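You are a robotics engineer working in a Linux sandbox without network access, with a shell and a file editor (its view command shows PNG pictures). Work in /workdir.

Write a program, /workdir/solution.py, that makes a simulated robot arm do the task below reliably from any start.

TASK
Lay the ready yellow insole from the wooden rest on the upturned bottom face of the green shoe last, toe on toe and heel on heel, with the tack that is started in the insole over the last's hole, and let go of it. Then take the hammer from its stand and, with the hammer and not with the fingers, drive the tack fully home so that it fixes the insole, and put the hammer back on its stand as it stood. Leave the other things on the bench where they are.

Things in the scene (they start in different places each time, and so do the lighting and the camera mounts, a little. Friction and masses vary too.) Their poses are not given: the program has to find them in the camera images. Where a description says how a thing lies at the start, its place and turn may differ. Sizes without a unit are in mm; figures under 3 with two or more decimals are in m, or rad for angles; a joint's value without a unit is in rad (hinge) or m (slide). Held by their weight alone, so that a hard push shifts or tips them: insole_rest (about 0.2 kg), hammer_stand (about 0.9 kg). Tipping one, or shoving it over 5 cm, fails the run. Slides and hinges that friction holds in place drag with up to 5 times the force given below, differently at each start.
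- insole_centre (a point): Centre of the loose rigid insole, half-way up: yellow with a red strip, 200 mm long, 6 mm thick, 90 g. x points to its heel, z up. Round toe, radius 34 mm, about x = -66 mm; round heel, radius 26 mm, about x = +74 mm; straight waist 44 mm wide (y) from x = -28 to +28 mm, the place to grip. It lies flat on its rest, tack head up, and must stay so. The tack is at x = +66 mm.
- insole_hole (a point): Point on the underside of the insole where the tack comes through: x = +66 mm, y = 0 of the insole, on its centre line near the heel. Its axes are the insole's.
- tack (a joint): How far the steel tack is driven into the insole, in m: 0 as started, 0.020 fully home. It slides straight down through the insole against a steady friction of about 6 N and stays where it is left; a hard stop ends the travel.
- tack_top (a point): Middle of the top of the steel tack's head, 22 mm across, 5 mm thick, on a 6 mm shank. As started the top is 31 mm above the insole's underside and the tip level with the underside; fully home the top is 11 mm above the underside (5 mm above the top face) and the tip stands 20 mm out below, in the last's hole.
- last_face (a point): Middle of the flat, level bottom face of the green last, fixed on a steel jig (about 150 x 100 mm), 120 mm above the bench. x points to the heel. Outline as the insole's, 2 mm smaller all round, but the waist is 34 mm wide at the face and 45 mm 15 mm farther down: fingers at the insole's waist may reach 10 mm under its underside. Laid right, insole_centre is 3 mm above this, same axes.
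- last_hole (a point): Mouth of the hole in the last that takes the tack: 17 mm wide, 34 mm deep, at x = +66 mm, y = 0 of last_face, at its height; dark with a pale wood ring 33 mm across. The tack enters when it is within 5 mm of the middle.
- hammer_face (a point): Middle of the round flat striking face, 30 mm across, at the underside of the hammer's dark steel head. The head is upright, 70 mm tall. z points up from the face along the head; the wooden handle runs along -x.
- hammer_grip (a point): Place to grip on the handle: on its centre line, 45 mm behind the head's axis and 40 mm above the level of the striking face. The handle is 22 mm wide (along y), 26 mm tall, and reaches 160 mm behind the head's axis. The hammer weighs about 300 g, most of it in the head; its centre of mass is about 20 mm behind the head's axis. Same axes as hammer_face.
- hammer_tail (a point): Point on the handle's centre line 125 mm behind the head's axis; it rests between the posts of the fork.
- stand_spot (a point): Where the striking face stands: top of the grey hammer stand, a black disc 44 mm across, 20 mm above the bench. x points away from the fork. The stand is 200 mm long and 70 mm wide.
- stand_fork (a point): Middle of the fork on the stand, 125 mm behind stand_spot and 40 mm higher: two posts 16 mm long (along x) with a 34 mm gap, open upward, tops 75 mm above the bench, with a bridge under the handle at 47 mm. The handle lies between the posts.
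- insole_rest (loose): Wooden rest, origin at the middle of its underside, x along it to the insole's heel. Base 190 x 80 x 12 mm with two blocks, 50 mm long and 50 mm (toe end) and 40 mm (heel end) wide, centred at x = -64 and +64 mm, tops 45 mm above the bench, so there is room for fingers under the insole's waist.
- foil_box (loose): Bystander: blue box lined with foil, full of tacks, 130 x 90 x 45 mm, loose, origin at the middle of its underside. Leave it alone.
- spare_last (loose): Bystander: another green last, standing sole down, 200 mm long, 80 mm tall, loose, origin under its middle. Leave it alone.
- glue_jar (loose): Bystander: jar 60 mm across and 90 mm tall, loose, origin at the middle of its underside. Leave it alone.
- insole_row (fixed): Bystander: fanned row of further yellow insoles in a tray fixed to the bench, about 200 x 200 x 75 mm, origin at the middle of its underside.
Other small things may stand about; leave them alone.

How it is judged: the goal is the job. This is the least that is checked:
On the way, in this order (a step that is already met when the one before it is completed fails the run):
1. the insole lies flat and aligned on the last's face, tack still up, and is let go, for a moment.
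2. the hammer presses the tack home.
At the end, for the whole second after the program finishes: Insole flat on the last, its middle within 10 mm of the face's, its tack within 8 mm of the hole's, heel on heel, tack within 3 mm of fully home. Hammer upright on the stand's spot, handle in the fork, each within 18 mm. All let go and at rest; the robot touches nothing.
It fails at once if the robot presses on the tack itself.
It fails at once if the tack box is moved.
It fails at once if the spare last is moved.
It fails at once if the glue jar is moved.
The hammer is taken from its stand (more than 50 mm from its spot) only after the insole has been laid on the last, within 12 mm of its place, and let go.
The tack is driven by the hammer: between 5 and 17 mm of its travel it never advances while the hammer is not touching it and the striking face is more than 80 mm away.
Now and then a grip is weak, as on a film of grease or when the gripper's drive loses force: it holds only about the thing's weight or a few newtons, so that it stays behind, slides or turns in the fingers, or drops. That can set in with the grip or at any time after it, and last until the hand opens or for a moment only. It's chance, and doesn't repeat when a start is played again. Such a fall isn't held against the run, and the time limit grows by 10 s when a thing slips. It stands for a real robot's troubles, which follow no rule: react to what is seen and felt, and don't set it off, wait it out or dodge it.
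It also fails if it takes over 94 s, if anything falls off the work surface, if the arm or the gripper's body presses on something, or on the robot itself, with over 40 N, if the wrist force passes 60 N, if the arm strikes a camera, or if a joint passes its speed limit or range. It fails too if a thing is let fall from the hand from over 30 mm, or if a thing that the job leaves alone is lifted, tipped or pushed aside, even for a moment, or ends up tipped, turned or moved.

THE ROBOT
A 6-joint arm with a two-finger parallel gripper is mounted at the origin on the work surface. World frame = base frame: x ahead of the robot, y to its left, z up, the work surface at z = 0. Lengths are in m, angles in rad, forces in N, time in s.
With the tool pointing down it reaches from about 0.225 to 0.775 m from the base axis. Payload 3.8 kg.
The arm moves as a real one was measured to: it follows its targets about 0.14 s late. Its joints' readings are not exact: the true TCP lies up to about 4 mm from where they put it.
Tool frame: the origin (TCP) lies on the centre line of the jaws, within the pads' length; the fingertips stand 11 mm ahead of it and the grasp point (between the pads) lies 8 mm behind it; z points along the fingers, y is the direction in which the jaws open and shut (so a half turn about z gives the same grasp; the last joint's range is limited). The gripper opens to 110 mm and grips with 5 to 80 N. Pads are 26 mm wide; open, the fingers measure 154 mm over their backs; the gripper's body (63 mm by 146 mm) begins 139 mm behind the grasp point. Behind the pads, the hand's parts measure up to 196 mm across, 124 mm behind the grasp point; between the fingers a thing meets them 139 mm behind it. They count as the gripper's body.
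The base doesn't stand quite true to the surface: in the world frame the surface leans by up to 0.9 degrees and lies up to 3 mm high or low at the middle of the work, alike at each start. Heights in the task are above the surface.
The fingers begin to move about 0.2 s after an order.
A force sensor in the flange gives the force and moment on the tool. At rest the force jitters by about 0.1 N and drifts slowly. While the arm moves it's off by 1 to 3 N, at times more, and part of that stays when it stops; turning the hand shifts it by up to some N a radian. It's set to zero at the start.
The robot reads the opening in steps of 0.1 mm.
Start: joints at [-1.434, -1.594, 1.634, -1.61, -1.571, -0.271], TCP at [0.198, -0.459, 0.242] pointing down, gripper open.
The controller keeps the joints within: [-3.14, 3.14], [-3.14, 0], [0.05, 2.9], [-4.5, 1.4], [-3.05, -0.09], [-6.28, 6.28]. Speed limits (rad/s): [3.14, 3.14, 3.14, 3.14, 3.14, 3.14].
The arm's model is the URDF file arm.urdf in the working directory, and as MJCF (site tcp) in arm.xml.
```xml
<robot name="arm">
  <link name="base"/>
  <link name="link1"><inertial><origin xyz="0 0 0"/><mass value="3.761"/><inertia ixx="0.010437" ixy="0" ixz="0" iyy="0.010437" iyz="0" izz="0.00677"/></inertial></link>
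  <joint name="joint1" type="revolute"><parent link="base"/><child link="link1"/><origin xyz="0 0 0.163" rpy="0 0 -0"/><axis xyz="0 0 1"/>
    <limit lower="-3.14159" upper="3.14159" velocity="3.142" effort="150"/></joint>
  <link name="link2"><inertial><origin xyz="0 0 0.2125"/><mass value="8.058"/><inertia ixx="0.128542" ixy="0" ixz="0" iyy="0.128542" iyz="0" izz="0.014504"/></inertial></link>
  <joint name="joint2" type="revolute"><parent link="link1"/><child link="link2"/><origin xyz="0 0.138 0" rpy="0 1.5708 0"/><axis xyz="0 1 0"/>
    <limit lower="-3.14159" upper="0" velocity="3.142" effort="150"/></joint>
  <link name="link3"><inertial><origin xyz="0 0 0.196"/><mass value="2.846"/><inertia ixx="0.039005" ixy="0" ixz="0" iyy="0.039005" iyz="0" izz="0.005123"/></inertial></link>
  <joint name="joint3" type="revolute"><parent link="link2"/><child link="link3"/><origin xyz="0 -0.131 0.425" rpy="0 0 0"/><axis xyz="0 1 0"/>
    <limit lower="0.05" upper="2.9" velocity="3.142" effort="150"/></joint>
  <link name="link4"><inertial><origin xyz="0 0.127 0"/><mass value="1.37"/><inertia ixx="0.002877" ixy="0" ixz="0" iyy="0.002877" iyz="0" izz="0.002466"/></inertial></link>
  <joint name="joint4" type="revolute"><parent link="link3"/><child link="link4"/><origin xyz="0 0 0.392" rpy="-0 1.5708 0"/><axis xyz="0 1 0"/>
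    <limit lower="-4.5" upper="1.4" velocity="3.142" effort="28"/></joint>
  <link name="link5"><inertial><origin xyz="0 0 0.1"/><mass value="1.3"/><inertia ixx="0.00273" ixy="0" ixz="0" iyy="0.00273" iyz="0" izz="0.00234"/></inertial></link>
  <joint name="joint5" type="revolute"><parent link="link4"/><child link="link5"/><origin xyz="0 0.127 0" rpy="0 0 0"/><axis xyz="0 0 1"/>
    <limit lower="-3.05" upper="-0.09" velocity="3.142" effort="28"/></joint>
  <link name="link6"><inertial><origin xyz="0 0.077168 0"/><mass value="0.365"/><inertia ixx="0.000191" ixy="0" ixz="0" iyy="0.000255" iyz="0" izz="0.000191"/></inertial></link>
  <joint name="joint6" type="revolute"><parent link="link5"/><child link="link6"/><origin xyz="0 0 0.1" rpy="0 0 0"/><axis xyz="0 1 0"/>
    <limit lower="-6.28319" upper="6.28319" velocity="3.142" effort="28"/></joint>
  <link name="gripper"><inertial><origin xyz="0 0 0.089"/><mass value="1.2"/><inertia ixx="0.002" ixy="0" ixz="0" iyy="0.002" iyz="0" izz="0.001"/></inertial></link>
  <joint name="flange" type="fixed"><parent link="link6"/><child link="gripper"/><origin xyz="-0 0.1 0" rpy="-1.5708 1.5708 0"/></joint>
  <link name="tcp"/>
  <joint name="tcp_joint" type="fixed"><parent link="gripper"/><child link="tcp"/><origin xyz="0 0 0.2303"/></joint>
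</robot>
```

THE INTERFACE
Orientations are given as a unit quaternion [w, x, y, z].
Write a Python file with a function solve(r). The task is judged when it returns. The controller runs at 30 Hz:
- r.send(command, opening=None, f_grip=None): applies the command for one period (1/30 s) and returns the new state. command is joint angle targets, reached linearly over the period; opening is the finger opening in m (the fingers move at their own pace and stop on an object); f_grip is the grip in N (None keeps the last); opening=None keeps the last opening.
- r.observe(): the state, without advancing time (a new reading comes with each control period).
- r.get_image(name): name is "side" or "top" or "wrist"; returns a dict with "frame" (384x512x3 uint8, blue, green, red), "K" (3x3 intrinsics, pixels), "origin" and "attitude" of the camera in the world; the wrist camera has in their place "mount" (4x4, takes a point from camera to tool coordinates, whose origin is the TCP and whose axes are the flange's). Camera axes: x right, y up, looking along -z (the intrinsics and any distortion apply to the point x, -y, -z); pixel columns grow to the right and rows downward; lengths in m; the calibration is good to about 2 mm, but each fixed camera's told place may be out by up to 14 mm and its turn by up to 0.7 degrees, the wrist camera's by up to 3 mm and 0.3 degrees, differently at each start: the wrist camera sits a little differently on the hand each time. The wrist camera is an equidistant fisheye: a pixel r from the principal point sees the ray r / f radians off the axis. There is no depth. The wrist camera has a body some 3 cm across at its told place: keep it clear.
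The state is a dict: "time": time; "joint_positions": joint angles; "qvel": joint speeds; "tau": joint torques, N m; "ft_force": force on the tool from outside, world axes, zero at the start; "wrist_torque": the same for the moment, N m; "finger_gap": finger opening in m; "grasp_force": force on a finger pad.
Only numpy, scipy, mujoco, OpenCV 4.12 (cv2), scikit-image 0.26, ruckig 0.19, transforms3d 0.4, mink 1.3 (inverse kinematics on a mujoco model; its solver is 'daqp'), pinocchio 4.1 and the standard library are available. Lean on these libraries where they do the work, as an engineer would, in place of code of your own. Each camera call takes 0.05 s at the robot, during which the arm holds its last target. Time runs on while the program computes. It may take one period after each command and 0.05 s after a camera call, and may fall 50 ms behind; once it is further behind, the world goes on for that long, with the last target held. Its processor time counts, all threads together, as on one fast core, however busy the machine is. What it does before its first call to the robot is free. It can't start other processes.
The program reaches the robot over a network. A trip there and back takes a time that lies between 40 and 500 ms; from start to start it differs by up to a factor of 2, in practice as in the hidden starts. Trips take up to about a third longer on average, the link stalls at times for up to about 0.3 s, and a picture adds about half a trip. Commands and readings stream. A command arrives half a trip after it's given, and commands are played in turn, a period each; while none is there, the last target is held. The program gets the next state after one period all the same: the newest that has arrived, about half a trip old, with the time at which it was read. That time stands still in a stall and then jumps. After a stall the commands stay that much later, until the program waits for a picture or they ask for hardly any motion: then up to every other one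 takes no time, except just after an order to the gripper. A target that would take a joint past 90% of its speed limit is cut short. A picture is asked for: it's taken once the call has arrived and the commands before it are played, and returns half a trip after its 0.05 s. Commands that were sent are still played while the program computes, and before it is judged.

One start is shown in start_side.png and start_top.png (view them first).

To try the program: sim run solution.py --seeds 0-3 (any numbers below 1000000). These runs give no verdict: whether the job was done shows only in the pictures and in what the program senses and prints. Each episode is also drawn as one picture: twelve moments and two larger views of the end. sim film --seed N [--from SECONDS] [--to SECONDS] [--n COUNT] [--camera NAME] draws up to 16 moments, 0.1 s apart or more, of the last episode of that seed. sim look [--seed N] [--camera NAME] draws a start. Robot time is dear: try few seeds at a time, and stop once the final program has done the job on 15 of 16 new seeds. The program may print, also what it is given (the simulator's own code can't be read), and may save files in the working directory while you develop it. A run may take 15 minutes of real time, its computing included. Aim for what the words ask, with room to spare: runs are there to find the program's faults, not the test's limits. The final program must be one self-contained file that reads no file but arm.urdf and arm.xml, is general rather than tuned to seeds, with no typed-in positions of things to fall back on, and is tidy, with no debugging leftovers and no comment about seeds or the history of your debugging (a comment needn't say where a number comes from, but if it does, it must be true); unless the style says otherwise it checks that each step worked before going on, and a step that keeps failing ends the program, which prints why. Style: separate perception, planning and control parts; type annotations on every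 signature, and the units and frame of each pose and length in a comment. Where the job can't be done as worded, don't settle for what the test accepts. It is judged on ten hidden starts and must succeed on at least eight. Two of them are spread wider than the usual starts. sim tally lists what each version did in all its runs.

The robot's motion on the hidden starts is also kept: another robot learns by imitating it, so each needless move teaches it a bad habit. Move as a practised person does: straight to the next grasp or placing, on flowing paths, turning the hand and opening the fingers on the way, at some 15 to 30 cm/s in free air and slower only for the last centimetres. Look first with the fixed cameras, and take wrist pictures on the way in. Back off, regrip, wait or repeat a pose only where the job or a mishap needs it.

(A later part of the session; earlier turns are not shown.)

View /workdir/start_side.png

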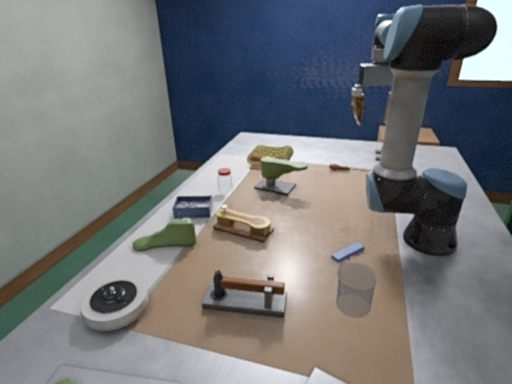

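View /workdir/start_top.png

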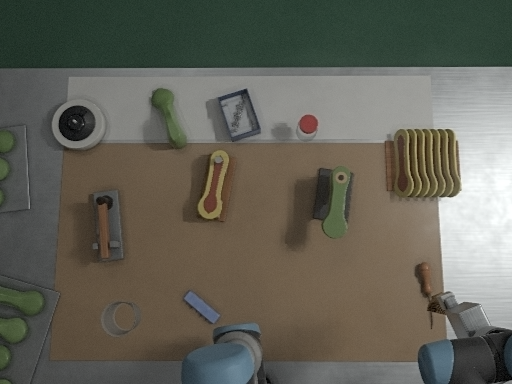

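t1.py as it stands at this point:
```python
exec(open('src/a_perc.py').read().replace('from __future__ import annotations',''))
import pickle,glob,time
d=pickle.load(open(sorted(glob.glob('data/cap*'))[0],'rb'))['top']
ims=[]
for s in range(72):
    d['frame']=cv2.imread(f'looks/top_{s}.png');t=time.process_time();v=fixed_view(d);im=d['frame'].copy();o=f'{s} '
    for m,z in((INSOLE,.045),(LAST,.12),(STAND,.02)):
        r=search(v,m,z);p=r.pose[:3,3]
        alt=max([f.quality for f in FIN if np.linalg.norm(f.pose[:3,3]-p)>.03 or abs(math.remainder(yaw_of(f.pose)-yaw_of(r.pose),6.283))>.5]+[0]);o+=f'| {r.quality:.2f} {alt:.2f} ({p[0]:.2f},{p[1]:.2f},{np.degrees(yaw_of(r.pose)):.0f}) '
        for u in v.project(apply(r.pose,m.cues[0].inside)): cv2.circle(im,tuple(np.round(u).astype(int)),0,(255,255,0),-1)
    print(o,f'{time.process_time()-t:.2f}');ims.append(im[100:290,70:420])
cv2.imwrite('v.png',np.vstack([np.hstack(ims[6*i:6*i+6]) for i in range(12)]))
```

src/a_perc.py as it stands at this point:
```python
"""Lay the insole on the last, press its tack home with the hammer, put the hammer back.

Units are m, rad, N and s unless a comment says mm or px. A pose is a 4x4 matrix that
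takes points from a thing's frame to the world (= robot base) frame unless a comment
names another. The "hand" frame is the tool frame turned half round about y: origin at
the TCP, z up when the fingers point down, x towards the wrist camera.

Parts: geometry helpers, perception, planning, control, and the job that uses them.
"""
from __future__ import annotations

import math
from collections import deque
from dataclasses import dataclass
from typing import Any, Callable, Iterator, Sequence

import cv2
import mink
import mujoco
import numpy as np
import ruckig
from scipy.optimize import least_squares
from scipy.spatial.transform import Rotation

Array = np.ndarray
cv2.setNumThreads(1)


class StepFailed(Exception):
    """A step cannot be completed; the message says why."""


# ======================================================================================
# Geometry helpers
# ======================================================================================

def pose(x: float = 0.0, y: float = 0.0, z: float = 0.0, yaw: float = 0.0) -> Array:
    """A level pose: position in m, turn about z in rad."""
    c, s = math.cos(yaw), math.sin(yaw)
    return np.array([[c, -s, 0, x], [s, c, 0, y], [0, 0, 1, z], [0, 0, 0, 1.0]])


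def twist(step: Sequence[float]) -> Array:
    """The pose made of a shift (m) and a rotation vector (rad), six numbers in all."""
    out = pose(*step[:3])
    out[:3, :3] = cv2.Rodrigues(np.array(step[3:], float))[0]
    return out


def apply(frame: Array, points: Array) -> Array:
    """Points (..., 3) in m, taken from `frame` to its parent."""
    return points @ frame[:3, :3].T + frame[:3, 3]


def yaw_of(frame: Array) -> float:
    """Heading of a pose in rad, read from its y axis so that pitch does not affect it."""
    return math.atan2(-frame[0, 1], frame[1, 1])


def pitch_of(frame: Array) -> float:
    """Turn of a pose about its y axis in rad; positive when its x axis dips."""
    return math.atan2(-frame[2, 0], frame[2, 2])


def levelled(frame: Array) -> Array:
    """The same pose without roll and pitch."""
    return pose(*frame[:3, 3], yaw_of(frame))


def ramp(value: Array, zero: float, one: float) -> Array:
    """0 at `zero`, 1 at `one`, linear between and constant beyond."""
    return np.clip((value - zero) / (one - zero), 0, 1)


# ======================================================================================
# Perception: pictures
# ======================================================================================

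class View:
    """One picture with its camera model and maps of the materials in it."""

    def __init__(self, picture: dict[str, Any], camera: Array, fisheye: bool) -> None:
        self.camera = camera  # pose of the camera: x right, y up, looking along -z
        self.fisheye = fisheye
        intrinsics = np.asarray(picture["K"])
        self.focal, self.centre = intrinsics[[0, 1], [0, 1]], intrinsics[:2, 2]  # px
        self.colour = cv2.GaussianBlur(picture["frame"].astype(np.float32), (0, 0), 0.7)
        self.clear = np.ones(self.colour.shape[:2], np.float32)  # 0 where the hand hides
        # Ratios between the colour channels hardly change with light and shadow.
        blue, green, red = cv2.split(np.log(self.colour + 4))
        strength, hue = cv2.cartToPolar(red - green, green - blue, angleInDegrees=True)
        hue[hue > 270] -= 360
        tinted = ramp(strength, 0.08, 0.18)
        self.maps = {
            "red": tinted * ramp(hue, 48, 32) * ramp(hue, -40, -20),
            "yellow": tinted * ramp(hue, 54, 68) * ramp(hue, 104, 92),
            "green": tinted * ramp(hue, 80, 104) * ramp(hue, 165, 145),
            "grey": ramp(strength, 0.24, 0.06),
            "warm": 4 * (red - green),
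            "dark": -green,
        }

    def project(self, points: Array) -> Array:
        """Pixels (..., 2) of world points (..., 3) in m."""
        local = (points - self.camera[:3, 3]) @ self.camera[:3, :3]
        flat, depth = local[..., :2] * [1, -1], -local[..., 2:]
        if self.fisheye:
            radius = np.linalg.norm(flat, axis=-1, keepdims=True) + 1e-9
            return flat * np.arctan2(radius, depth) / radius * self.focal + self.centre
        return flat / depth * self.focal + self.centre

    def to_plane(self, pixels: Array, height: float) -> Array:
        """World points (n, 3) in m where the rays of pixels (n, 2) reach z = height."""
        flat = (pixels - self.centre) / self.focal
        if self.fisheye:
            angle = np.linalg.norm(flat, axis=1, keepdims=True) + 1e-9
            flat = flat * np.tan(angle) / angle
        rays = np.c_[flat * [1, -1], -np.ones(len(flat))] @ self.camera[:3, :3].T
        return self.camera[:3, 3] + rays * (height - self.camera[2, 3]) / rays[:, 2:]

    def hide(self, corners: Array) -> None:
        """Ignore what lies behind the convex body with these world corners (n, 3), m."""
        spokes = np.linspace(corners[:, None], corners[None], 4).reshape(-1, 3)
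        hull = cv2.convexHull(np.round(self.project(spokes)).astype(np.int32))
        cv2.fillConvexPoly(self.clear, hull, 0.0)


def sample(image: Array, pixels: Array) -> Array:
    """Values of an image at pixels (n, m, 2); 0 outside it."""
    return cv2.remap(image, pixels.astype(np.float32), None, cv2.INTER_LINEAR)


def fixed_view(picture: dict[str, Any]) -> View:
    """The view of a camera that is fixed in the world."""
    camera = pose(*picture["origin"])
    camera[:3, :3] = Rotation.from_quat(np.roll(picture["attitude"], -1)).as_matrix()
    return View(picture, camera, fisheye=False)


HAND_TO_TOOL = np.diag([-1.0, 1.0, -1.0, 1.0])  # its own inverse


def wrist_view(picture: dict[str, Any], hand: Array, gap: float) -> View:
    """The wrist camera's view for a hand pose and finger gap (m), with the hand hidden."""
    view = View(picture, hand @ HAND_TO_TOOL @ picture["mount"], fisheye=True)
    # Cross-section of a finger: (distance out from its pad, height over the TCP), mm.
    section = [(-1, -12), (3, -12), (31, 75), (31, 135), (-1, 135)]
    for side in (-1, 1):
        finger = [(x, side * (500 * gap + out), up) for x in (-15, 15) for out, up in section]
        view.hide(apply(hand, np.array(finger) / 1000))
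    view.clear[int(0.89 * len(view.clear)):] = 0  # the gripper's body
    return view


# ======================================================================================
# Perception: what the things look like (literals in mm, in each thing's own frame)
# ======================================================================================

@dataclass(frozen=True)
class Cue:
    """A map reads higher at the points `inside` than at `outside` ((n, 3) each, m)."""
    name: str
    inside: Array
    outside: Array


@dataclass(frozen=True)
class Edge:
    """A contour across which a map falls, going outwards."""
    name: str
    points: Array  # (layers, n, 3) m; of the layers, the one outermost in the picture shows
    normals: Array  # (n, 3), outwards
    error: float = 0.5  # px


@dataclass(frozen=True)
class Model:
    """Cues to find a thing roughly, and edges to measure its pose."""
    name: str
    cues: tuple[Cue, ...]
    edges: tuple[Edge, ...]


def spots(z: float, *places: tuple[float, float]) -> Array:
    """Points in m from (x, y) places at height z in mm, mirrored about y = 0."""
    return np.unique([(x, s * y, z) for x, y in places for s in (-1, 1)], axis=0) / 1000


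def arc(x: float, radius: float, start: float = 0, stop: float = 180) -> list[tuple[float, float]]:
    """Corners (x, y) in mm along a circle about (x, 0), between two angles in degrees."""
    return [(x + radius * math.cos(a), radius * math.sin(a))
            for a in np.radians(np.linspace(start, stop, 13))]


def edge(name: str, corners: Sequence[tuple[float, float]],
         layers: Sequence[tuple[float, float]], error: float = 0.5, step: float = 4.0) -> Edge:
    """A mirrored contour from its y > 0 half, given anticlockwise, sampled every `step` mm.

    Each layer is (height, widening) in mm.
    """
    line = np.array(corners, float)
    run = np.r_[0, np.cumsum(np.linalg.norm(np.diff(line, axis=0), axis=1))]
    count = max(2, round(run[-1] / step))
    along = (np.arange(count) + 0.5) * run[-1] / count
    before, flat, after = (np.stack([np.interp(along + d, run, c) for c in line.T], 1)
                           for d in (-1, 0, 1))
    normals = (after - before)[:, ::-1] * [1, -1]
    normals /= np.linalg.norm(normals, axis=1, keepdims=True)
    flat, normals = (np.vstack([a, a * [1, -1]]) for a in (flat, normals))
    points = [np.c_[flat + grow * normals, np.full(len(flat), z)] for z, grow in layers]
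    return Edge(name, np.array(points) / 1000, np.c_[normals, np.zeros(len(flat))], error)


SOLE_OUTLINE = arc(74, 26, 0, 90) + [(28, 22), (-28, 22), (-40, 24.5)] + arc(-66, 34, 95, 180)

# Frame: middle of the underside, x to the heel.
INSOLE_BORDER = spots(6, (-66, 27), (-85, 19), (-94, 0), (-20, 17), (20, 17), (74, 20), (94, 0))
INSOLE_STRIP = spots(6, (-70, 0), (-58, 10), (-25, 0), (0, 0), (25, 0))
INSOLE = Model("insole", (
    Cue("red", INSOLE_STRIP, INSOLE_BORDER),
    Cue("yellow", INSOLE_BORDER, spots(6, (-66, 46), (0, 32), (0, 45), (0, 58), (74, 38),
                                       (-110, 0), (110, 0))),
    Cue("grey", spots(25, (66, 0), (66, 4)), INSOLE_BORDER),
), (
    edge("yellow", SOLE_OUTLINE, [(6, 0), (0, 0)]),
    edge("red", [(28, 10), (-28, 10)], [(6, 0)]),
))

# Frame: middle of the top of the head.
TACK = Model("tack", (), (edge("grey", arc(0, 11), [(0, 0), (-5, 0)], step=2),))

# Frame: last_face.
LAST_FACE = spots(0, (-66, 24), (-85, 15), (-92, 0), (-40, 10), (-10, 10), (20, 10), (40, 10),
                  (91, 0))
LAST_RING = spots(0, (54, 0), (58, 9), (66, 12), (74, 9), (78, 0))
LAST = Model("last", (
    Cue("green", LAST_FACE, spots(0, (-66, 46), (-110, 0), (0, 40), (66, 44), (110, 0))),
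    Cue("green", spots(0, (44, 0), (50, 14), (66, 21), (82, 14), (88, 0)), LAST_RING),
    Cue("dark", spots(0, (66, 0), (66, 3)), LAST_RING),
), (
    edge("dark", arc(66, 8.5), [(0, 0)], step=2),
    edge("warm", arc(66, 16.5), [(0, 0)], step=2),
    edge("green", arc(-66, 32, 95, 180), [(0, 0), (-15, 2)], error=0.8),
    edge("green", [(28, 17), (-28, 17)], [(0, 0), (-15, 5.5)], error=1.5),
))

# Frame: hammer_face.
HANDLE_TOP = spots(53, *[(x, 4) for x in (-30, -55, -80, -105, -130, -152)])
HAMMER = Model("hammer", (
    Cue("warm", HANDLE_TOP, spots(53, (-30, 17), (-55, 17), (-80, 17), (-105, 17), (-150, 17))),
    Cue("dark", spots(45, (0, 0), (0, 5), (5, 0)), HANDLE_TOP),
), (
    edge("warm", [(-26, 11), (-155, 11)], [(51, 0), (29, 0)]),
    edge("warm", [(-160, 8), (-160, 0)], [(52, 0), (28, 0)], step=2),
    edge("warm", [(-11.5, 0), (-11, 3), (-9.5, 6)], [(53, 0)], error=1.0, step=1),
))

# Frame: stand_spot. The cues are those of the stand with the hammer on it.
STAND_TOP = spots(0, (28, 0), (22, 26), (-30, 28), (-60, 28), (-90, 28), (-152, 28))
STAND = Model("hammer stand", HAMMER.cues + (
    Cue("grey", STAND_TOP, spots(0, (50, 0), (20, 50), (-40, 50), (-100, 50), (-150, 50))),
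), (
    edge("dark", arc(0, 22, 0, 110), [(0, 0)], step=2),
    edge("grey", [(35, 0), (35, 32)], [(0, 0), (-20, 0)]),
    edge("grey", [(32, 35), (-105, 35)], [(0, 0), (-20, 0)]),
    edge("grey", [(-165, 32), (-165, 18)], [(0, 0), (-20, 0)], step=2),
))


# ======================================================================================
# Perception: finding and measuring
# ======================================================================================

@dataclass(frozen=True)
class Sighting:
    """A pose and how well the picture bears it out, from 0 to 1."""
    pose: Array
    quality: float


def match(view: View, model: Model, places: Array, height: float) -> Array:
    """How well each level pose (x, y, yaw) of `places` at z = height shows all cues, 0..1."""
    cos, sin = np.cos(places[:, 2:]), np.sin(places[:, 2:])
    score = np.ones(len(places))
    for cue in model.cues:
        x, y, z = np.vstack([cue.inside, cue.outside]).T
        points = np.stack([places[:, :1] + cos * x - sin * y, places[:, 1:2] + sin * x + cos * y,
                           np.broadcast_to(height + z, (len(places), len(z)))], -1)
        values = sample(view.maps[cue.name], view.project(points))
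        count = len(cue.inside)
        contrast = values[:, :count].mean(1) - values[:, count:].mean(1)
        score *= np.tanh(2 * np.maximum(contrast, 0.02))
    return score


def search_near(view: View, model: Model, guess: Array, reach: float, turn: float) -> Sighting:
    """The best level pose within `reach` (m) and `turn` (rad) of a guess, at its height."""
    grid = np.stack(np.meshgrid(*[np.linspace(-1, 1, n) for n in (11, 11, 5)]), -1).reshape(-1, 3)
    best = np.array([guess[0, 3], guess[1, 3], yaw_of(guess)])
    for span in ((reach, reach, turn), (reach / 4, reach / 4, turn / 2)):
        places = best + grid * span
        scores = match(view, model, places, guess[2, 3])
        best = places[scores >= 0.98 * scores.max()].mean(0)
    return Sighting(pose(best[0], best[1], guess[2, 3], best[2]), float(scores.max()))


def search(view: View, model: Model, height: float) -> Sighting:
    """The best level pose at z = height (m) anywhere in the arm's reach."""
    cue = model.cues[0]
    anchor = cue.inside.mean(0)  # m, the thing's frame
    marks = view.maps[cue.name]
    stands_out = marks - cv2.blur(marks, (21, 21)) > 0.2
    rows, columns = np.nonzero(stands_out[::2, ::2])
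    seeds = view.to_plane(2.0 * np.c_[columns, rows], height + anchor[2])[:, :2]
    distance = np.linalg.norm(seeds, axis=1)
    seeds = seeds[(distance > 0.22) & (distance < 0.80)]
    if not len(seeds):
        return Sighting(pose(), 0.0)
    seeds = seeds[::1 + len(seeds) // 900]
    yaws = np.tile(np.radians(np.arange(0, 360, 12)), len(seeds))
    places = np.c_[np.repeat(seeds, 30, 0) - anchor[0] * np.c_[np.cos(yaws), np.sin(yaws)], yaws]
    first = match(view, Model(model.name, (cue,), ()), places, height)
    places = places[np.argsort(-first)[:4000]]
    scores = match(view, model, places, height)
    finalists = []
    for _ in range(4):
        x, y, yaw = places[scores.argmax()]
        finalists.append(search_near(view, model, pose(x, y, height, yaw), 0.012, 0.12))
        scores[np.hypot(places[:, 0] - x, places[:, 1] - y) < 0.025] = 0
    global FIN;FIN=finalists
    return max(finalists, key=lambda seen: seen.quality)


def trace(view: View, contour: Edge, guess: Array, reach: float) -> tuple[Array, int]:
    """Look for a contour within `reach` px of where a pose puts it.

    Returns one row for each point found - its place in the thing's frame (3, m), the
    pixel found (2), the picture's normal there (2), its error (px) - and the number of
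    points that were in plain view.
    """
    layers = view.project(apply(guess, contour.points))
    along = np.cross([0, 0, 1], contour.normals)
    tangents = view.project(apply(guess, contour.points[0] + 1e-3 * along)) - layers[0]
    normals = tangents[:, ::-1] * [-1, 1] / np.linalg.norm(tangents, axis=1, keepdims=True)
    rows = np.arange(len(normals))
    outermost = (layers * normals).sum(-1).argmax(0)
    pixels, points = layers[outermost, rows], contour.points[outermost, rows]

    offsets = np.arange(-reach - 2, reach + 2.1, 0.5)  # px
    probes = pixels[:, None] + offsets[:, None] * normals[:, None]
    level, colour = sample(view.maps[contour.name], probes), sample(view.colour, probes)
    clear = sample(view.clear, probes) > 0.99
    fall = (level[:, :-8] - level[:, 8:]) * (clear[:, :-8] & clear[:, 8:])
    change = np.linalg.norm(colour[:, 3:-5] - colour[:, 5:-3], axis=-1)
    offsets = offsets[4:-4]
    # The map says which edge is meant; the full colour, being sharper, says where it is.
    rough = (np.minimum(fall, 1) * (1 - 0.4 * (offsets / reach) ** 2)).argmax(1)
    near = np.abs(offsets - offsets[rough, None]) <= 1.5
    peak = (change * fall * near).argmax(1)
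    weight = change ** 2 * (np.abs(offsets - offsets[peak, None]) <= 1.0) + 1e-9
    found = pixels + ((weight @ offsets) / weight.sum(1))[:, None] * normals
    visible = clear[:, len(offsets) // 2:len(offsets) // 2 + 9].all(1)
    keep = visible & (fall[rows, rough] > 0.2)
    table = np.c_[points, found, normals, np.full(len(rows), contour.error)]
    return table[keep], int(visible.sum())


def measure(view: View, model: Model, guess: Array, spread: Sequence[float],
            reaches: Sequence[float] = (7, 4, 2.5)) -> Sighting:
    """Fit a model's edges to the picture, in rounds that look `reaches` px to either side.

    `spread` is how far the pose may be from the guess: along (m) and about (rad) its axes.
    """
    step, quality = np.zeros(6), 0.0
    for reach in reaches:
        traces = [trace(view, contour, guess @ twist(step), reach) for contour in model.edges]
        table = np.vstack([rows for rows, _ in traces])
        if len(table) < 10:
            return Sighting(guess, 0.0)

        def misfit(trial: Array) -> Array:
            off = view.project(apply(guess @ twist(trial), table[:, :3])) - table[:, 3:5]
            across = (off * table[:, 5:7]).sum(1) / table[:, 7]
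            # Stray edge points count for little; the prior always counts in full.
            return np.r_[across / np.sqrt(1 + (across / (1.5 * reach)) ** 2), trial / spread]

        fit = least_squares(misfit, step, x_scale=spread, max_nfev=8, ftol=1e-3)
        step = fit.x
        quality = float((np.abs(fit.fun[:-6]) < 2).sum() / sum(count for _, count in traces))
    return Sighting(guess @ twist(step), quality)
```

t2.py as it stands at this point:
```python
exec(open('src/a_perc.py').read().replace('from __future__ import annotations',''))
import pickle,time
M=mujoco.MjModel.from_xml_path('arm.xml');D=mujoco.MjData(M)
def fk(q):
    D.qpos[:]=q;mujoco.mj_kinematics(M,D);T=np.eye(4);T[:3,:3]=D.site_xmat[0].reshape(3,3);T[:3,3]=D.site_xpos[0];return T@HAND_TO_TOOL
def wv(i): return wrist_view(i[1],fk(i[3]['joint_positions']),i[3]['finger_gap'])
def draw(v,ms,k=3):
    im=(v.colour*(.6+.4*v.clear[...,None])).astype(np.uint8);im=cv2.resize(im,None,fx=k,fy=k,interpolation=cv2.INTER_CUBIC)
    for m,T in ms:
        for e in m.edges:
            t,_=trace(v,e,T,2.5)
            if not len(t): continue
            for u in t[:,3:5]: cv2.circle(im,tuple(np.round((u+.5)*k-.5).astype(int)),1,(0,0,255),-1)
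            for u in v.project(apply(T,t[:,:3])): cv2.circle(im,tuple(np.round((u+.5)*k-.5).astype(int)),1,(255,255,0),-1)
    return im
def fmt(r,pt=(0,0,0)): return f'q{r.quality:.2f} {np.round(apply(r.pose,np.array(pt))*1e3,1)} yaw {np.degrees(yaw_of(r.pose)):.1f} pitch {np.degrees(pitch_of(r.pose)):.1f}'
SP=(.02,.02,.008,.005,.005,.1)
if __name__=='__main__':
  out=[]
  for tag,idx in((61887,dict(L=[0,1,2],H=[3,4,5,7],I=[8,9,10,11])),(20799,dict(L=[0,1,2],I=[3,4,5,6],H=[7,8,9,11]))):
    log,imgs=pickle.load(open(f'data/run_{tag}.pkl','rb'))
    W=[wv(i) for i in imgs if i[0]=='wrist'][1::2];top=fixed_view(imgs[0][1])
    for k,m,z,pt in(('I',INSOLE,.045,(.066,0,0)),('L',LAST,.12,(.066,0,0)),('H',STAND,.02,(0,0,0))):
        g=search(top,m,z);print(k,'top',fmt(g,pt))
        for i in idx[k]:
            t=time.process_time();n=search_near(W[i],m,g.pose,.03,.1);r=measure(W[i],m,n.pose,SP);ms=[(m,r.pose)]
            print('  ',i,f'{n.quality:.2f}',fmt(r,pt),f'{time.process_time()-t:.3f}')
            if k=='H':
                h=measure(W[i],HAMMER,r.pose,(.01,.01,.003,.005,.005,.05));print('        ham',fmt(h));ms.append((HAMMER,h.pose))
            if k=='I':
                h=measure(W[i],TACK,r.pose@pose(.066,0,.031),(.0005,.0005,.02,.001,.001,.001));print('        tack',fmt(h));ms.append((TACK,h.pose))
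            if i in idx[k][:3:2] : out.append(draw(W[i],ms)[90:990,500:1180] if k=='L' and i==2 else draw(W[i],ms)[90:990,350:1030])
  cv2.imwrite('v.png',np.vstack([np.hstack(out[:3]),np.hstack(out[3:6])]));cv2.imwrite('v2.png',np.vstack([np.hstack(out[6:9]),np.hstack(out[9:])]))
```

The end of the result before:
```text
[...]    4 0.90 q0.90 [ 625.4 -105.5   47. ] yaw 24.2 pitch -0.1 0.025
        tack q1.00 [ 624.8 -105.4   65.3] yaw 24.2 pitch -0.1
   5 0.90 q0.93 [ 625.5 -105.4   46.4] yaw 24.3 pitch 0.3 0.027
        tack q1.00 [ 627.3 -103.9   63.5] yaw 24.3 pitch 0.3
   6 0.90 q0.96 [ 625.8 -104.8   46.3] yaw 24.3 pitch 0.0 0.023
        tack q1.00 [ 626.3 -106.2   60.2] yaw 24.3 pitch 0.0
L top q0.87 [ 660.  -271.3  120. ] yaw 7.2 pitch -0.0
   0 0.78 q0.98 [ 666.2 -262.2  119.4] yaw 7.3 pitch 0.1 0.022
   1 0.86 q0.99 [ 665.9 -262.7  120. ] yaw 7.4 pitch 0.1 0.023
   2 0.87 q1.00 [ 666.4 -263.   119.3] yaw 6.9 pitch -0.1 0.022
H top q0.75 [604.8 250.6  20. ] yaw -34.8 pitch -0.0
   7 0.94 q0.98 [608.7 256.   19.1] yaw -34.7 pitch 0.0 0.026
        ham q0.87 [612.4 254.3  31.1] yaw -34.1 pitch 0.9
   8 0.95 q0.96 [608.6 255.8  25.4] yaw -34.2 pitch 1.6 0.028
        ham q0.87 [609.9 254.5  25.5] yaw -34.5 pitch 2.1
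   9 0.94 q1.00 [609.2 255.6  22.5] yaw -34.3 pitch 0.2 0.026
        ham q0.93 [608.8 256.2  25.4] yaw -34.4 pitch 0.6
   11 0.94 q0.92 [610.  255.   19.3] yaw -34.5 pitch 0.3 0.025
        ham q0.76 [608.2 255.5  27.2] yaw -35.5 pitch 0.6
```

```bash
cd /workdir; python - <<'E'
p='src/a_perc.py';s=open(p).read()
s=s.replace('''    Cue("dark", spots(0, (66, 0), (66, 3)), LAST_RING),
''','''    Cue("dark", spots(0, (66, 0), (66, 3)), LAST_RING),
    Cue("grey", spots(-110, (-24, 42), (-4, 42)), spots(-110, (-50, 50), (-14, 66))),
''')
s=s.replace('arc(0, 11), [(0, 0), (-5, 0)]','arc(0, 10.6), [(0, 0), (-5, 0)]')
open(p,'w').write(s)
E
python t1.py | awk '{print $1,$7,$8,$9}' | sort -k2 -n | head -8;  python t1.py | awk '{print $1,$7,$8,$8/$7}' | sort -k4 -n | tail -5
cat > src/b_plan.py <<'E'

# ======================================================================================
# Planning
# ======================================================================================

PERIOD = 1 / 30  # s
CRUISE = 0.28  # m/s
TURN_LEVER = 0.2  # m of path that one rad of turning counts for


def to_waypoint(hand: Array) -> Array:
    """A pose as (x, y, z) in m and (yaw, pitch, roll) in rad."""
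    return np.r_[hand[:3, 3], Rotation.from_matrix(hand[:3, :3]).as_euler("ZYX")]


def from_waypoint(waypoint: Array) -> Array:
    """The inverse of `to_waypoint`."""
    hand = pose(*waypoint[:3])
    hand[:3, :3] = Rotation.from_euler("ZYX", waypoint[3:]).as_matrix()
    return hand


def raised(hand: Array, lift: float) -> Array:
    """A pose moved straight up by `lift` m."""
    return pose(z=lift) @ hand


def at_least(hand: Array, height: float) -> Array:
    """A pose moved straight up to z = height (m) if it is lower."""
    return raised(hand, max(0.0, height - hand[2, 3]))


class Motion:
    """A jerk-limited run through hand poses, along straight lines with rounded corners."""

    def __init__(self, hands: Sequence[Array], speed: float = CRUISE,
                 rounding: float = 0.05) -> None:
        scale = np.r_[1, 1, 1, [TURN_LEVER] * 3]
        knots = [to_waypoint(hands[0])]
        for hand in hands[1:]:
            if np.linalg.norm((to_waypoint(hand) - knots[-1]) * scale) > 1e-4:
                knots.append(to_waypoint(hand))
        points = [knots[0]]
        t = np.linspace(0, 1, 40)[:, None]
        for index in range(1, len(knots) - 1):
            ends = []
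            for other in (index - 1, index + 1):
                leg = knots[other] - knots[index]
                share = 0.9 if other in (0, len(knots) - 1) and len(knots) > 2 else 0.5
                ends.append(knots[index] + leg * min(share, rounding / np.linalg.norm(leg * scale)))
            points.extend((1 - t) ** 2 * ends[0] + 2 * t * (1 - t) * knots[index] + t ** 2 * ends[1])
        self.points = np.array(points + [knots[-1]])
        self.run = np.r_[0, np.cumsum(np.linalg.norm(np.diff(self.points, axis=0) * scale, axis=1))]
        self.request = ruckig.InputParameter(1)
        self.request.target_position = [self.run[-1]]
        self.request.max_velocity = [speed]
        self.request.max_acceleration, self.request.max_jerk = [0.7], [4.0]

    def brake(self) -> None:
        """Come to rest along the path as soon as the limits allow."""
        self.request.control_interface = ruckig.ControlInterface.Velocity
        self.request.max_acceleration, self.request.max_jerk = [1.5], [15.0]

    def __iter__(self) -> Iterator[Array]:
        """One hand pose for each control period."""
        timer, output = ruckig.Ruckig(1, PERIOD), ruckig.OutputParameter(1)
        result = ruckig.Result.Working
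        while result == ruckig.Result.Working:
            result = timer.update(self.request, output)
            output.pass_to_input(self.request)
            yield from_waypoint(np.array([np.interp(output.new_position[0], self.run, column)
                                          for column in self.points.T]))


class Kinematics:
    """Joint angles (rad) to hand poses and back."""

    def __init__(self) -> None:
        model = mujoco.MjModel.from_xml_path("arm.xml")
        self.configuration = mink.Configuration(model)
        self.task = mink.FrameTask("tcp", "site", position_cost=1.0, orientation_cost=0.3)
        self.limits = [mink.ConfigurationLimit(model, min_distance_from_limits=0.03)]

    def hand(self, joints: Array) -> Array:
        self.configuration.update(joints)
        tool = self.configuration.get_transform_frame_to_world("tcp", "site")
        return tool.as_matrix() @ HAND_TO_TOOL

    def joints(self, hand: Array, near: Array) -> Array:
        self.configuration.update(near)
        self.task.set_target(mink.SE3.from_matrix(hand @ HAND_TO_TOOL))
        for _ in range(2):
            change = mink.solve_ik(self.configuration, [self.task], 1.0, "daqp", 1e-5,
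                                   limits=self.limits)
            self.configuration.integrate_inplace(change, 1.0)
        return self.configuration.q.copy()

E
cat > src/c_ctl.py <<'E'

# ======================================================================================
# Control
# ======================================================================================

class Slipped(Exception):
    """The thing in the hand is gone or no longer held as it was."""


class Arm:
    """Motion, grip, touch and pictures on top of the robot's interface."""

    def __init__(self, robot: Any, kinematics: Kinematics) -> None:
        self.robot, self.kinematics = robot, kinematics
        self.state = robot.observe()
        self.command = np.array(self.state["joint_positions"])  # rad
        self.target = kinematics.hand(self.command)  # commanded hand pose
        self.opening: float | None = None  # m
        self.grip: float | None = None  # N
        self.held_gap: float | None = None  # m, the finger gap on the thing that is held
        self.lifts: deque[float] = deque([0.0], maxlen=3)  # N, latest upward forces

    @property
    def hand(self) -> Array:
        """The measured hand pose."""
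        return self.kinematics.hand(self.state["joint_positions"])

    @property
    def gap(self) -> float:
        """The measured finger gap, m."""
        return float(self.state["finger_gap"])

    @property
    def lift(self) -> float:
        """The upward force on the tool in N, smoothed; it has an offset that drifts."""
        return float(np.mean(self.lifts))

    def step(self, hand: Array | None = None) -> None:
        """Command a hand pose, or hold the last one, for one period."""
        if hand is not None:
            self.target, self.command = hand, self.kinematics.joints(hand, self.command)
        self.state = self.robot.send(self.command, self.opening, self.grip)
        self.lifts.append(float(self.state["ft_force"][2]))

    def lost_hold(self) -> bool:
        return self.held_gap is not None and self.gap < self.held_gap - 0.004

    def move(self, *hands: Array, speed: float = CRUISE, rounding: float = 0.05) -> None:
        motion = Motion([self.target, *hands], speed, rounding)
        for hand in motion:
            self.step(hand)
            if self.lost_hold():
                motion.brake()
        if self.lost_hold():
            raise Slipped("it left the fingers")

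    def settle(self, within: float) -> None:
        """Wait until the arm, which lags, is within this many m of its target."""
        for _ in range(45):
            if np.linalg.norm(self.hand[:3, 3] - self.target[:3, 3]) < within:
                return
            self.step()

    def look(self) -> View:
        self.settle(0.002)
        picture = self.robot.get_image("wrist")
        self.state = self.robot.observe()
        return wrist_view(picture, self.hand, self.gap)

    def close(self, width: float, force: float) -> None:
        self.opening, self.grip = 0.0, force
        gaps = deque(maxlen=3)
        for _ in range(60):
            self.step()
            gaps.append(self.gap)
            if self.gap < width + 0.004 and np.ptp(gaps) < 3e-4 and self.state["grasp_force"] > 0.7 * force:
                break
        self.held_gap = self.gap

    def release(self, opening: float) -> None:
        start = self.gap
        self.opening, self.held_gap = opening, None
        for _ in range(45):
            self.step()
            if self.gap > min(start + 0.006, opening - 0.002):
                return

    def feel(self, depth, speed, limit):
        self.settle(0.002)
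        base=self.lift; z0=self.target[2,3]
        while self.target[2,3]>z0-depth and self.lift-base<limit:
            self.step(raised(self.target,-speed*PERIOD))
        print('feel',self.state['time'],z0,self.hand[2,3],self.target[2,3],self.lift-base)
        return self.hand

def fmt(r,pt=(0,0,0)): return f'q{r.quality:.2f} {np.round(apply(r.pose,np.array(pt))*1e3,1)} yaw {np.degrees(yaw_of(r.pose)):.1f} pitch {np.degrees(pitch_of(r.pose)):.1f}'
KIN=Kinematics()
inv=np.linalg.inv
def solve(r):
    arm=Arm(r,KIN)
    top=fixed_view(r.get_image('top'))
    I,L,S=[search(top,m,z).pose for m,z in((INSOLE,.045),(LAST,.12),(STAND,.02))]
    SP=(.02,.02,.008,.005,.005,.1)
    def loc(v,m,g):
        s=measure(v,m,search_near(v,m,g,.03,.1).pose,SP);print(m.name,fmt(s));return levelled(s.pose)
    arm.opening=.072
    p=I@pose(-.015,0,.07)
    arm.move(at_least(p,.175),p)
    I=loc(arm.look(),INSOLE,I)
    G=I@pose(0,0,.0055)
    arm.move(raised(G,.035),G);arm.settle(.003)
    arm.close(.044,30)
    inh=inv(G)@I
    side=np.sign((inv(L)@G)[1,3])
    p=L@pose(-.07,.08*side,.045)
    arm.move(at_least(G,p[2,3]-.01),p)
    v=arm.look();L=loc(v,LAST,L)
    h=measure(v,INSOLE,arm.hand@inh,(.01,.005,.003,.01,.1,.02));inh=inv(arm.hand)@h.pose;print('inhand',fmt(Sighting(inh,h.quality)))
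    G=L@inv(levelled(inh))
    arm.move(raised(G,.025),raised(G,.004))
    c=arm.feel(.01,.005,4)
    arm.move(c);arm.release(.066)
    arm.move(raised(G,.055))
    I=loc(arm.look(),INSOLE,L);print('err',fmt(Sighting(inv(L)@I@pose(.066),1)))
    arm.opening=.052
    p=S@pose(-.06,0,.095)
    arm.move(at_least(p,.17),p)
    v=arm.look();S=loc(v,STAND,S)
    H=measure(v,HAMMER,S,(.001,.005,.001,.001,.001,.05));print('ham',fmt(H));H=levelled(H.pose)
    G=H@pose(-.033,0,.031);inh=inv(G)@H
    arm.move(raised(G,.04),G);arm.settle(.003);arm.close(.022,80)
    T=I@pose(.066,0,.031)@inv(inh)
    side=np.sign((inv(L)@G)[1,3])
    p=T@pose(0,.06*side,.025)
    arm.move(at_least(G,p[2,3]-.01),p)
    def chk():
        v=arm.look()
        h=measure(v,HAMMER,arm.hand@inh,(.01,.005,.003,.01,.2,.02));print('inhand',fmt(Sighting(inv(arm.hand)@h.pose,h.quality)))
        r.get_image('side')
    chk()
    arm.move(raised(T,.025),raised(T,.005))
    c=arm.feel(.032,.005,38)
    arm.move(raised(T,.02),p)
    chk()
    arm.move(at_least(G,p[2,3]),raised(G,.004))
    c=arm.feel(.01,.005,5)
    arm.move(c);arm.release(.052);arm.move(raised(G,.07));arm.look()
E
cat src/a_perc.py src/b_plan.py src/c_ctl.py rec.py > dev.py; sim run dev.py --seeds 1,2
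```

```text
41 0.31 0.21 (0.57,-0.30,15)
49 0.40 0.27 (0.54,0.27,2)
54 0.49 0.28 (0.57,0.22,-2)
63 0.49 0.34 (0.40,0.28,-5)
38 0.51 0.31 (0.46,-0.29,23)
40 0.52 0.10 (0.45,0.26,-25)
19 0.56 0.26 (0.52,0.32,-24)
3 0.57 0.29 (0.57,0.34,1)
47 0.61 0.35 0.57377
38 0.51 0.31 0.607843
49 0.40 0.27 0.675
41 0.31 0.21 0.677419
63 0.49 0.34 0.693878
seed 1: ran (32.53 s, 0.26 s of it while the program computed)
  peaks (forces smoothed over 0.04 s; joint_speed as a share of its limit): {'wrist_N': 43.6, 'joint_speed': 0.22}
  printed:
    insole q0.97 [ 576.9 -222.8   46.3] yaw -13.1 pitch 0.1
    last q0.98 [583.6 199.6 124.9] yaw 20.5 pitch -0.2
    inhand q0.78 [-0.1  2.   3.3] yaw 1.1 pitch -4.6
    feel 9.9 0.12564841232260968 0.12847297871925473 0.12364841232260969 4.141232971810091
    insole q0.85 [587.  200.1 129.2] yaw 19.4 pitch 0.0
    err q1.00 [69.4 -2.   4.3] yaw -1.1 pitch -0.0
    hammer stand q0.93 [594.  -52.1  17.4] yaw -26.7 pitch 1.2
    ham q0.88 [592.  -52.7  19.5] yaw -25.8 pitch 0.0
    inhand q0.80 [ 32.5   0.8 -30.6] yaw -0.3 pitch 1.5
    feel 24.8333 0.19621666908741037 0.16614887152916938 0.16421666908740856 12.387665561778642
    inhand q0.79 [ 34.1   2.9 -31.6] yaw 0.4 pitch -2.0
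    feel 29.5 0.054497006263852954 0.050493378547070006 0.04933033959718621 7.233583475997447
    tag 88453
seed 2: ran (33.26 s, 0.17 s of it while the program computed)
  peaks (forces smoothed over 0.04 s; joint_speed as a share of its limit): {'wrist_N': 37.19, 'joint_speed': 0.26}
  printed:
    insole q0.91 [516.9 377.4  52.4] yaw -3.9 pitch -0.3
    last q0.97 [596.9 -11.7 124.2] yaw -18.9 pitch 0.2
    inhand q0.99 [-0.4 -0.6 -5. ] yaw -0.0 pitch -0.5
    feel 10.75 0.13319122818483747 0.12856448448129673 0.12685789485150378 5.428138747825235
    insole q0.90 [597.9 -12.1 124.7] yaw -19.0 pitch -0.3
    err q1.00 [67.1 -0.2  0.5] yaw -0.1 pitch -0.0
    hammer stand q0.89 [ 531.7 -292.8   19.9] yaw -30.1 pitch 1.7
    ham q0.93 [ 536.7 -296.1   23. ] yaw -30.6 pitch 0.1
    inhand q0.93 [ 39.   -0.6 -30.3] yaw 0.5 pitch -3.4
    feel 25.5583 0.19168531694512106 0.16442382725152252 0.15968531694511925 36.33616221963358
    inhand q0.92 [ 37.   -0.5 -31.8] yaw 0.8 pitch -2.5
    feel 29.9917 0.05802244534094665 0.054307575698911925 0.05318911200761325 5.1508538552083865
    tag 73426
seed 1 drawn, picture: /workdir/pics/film_6_1.png
seed 2 drawn, picture: /workdir/pics/film_6_2.png
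2 run
```

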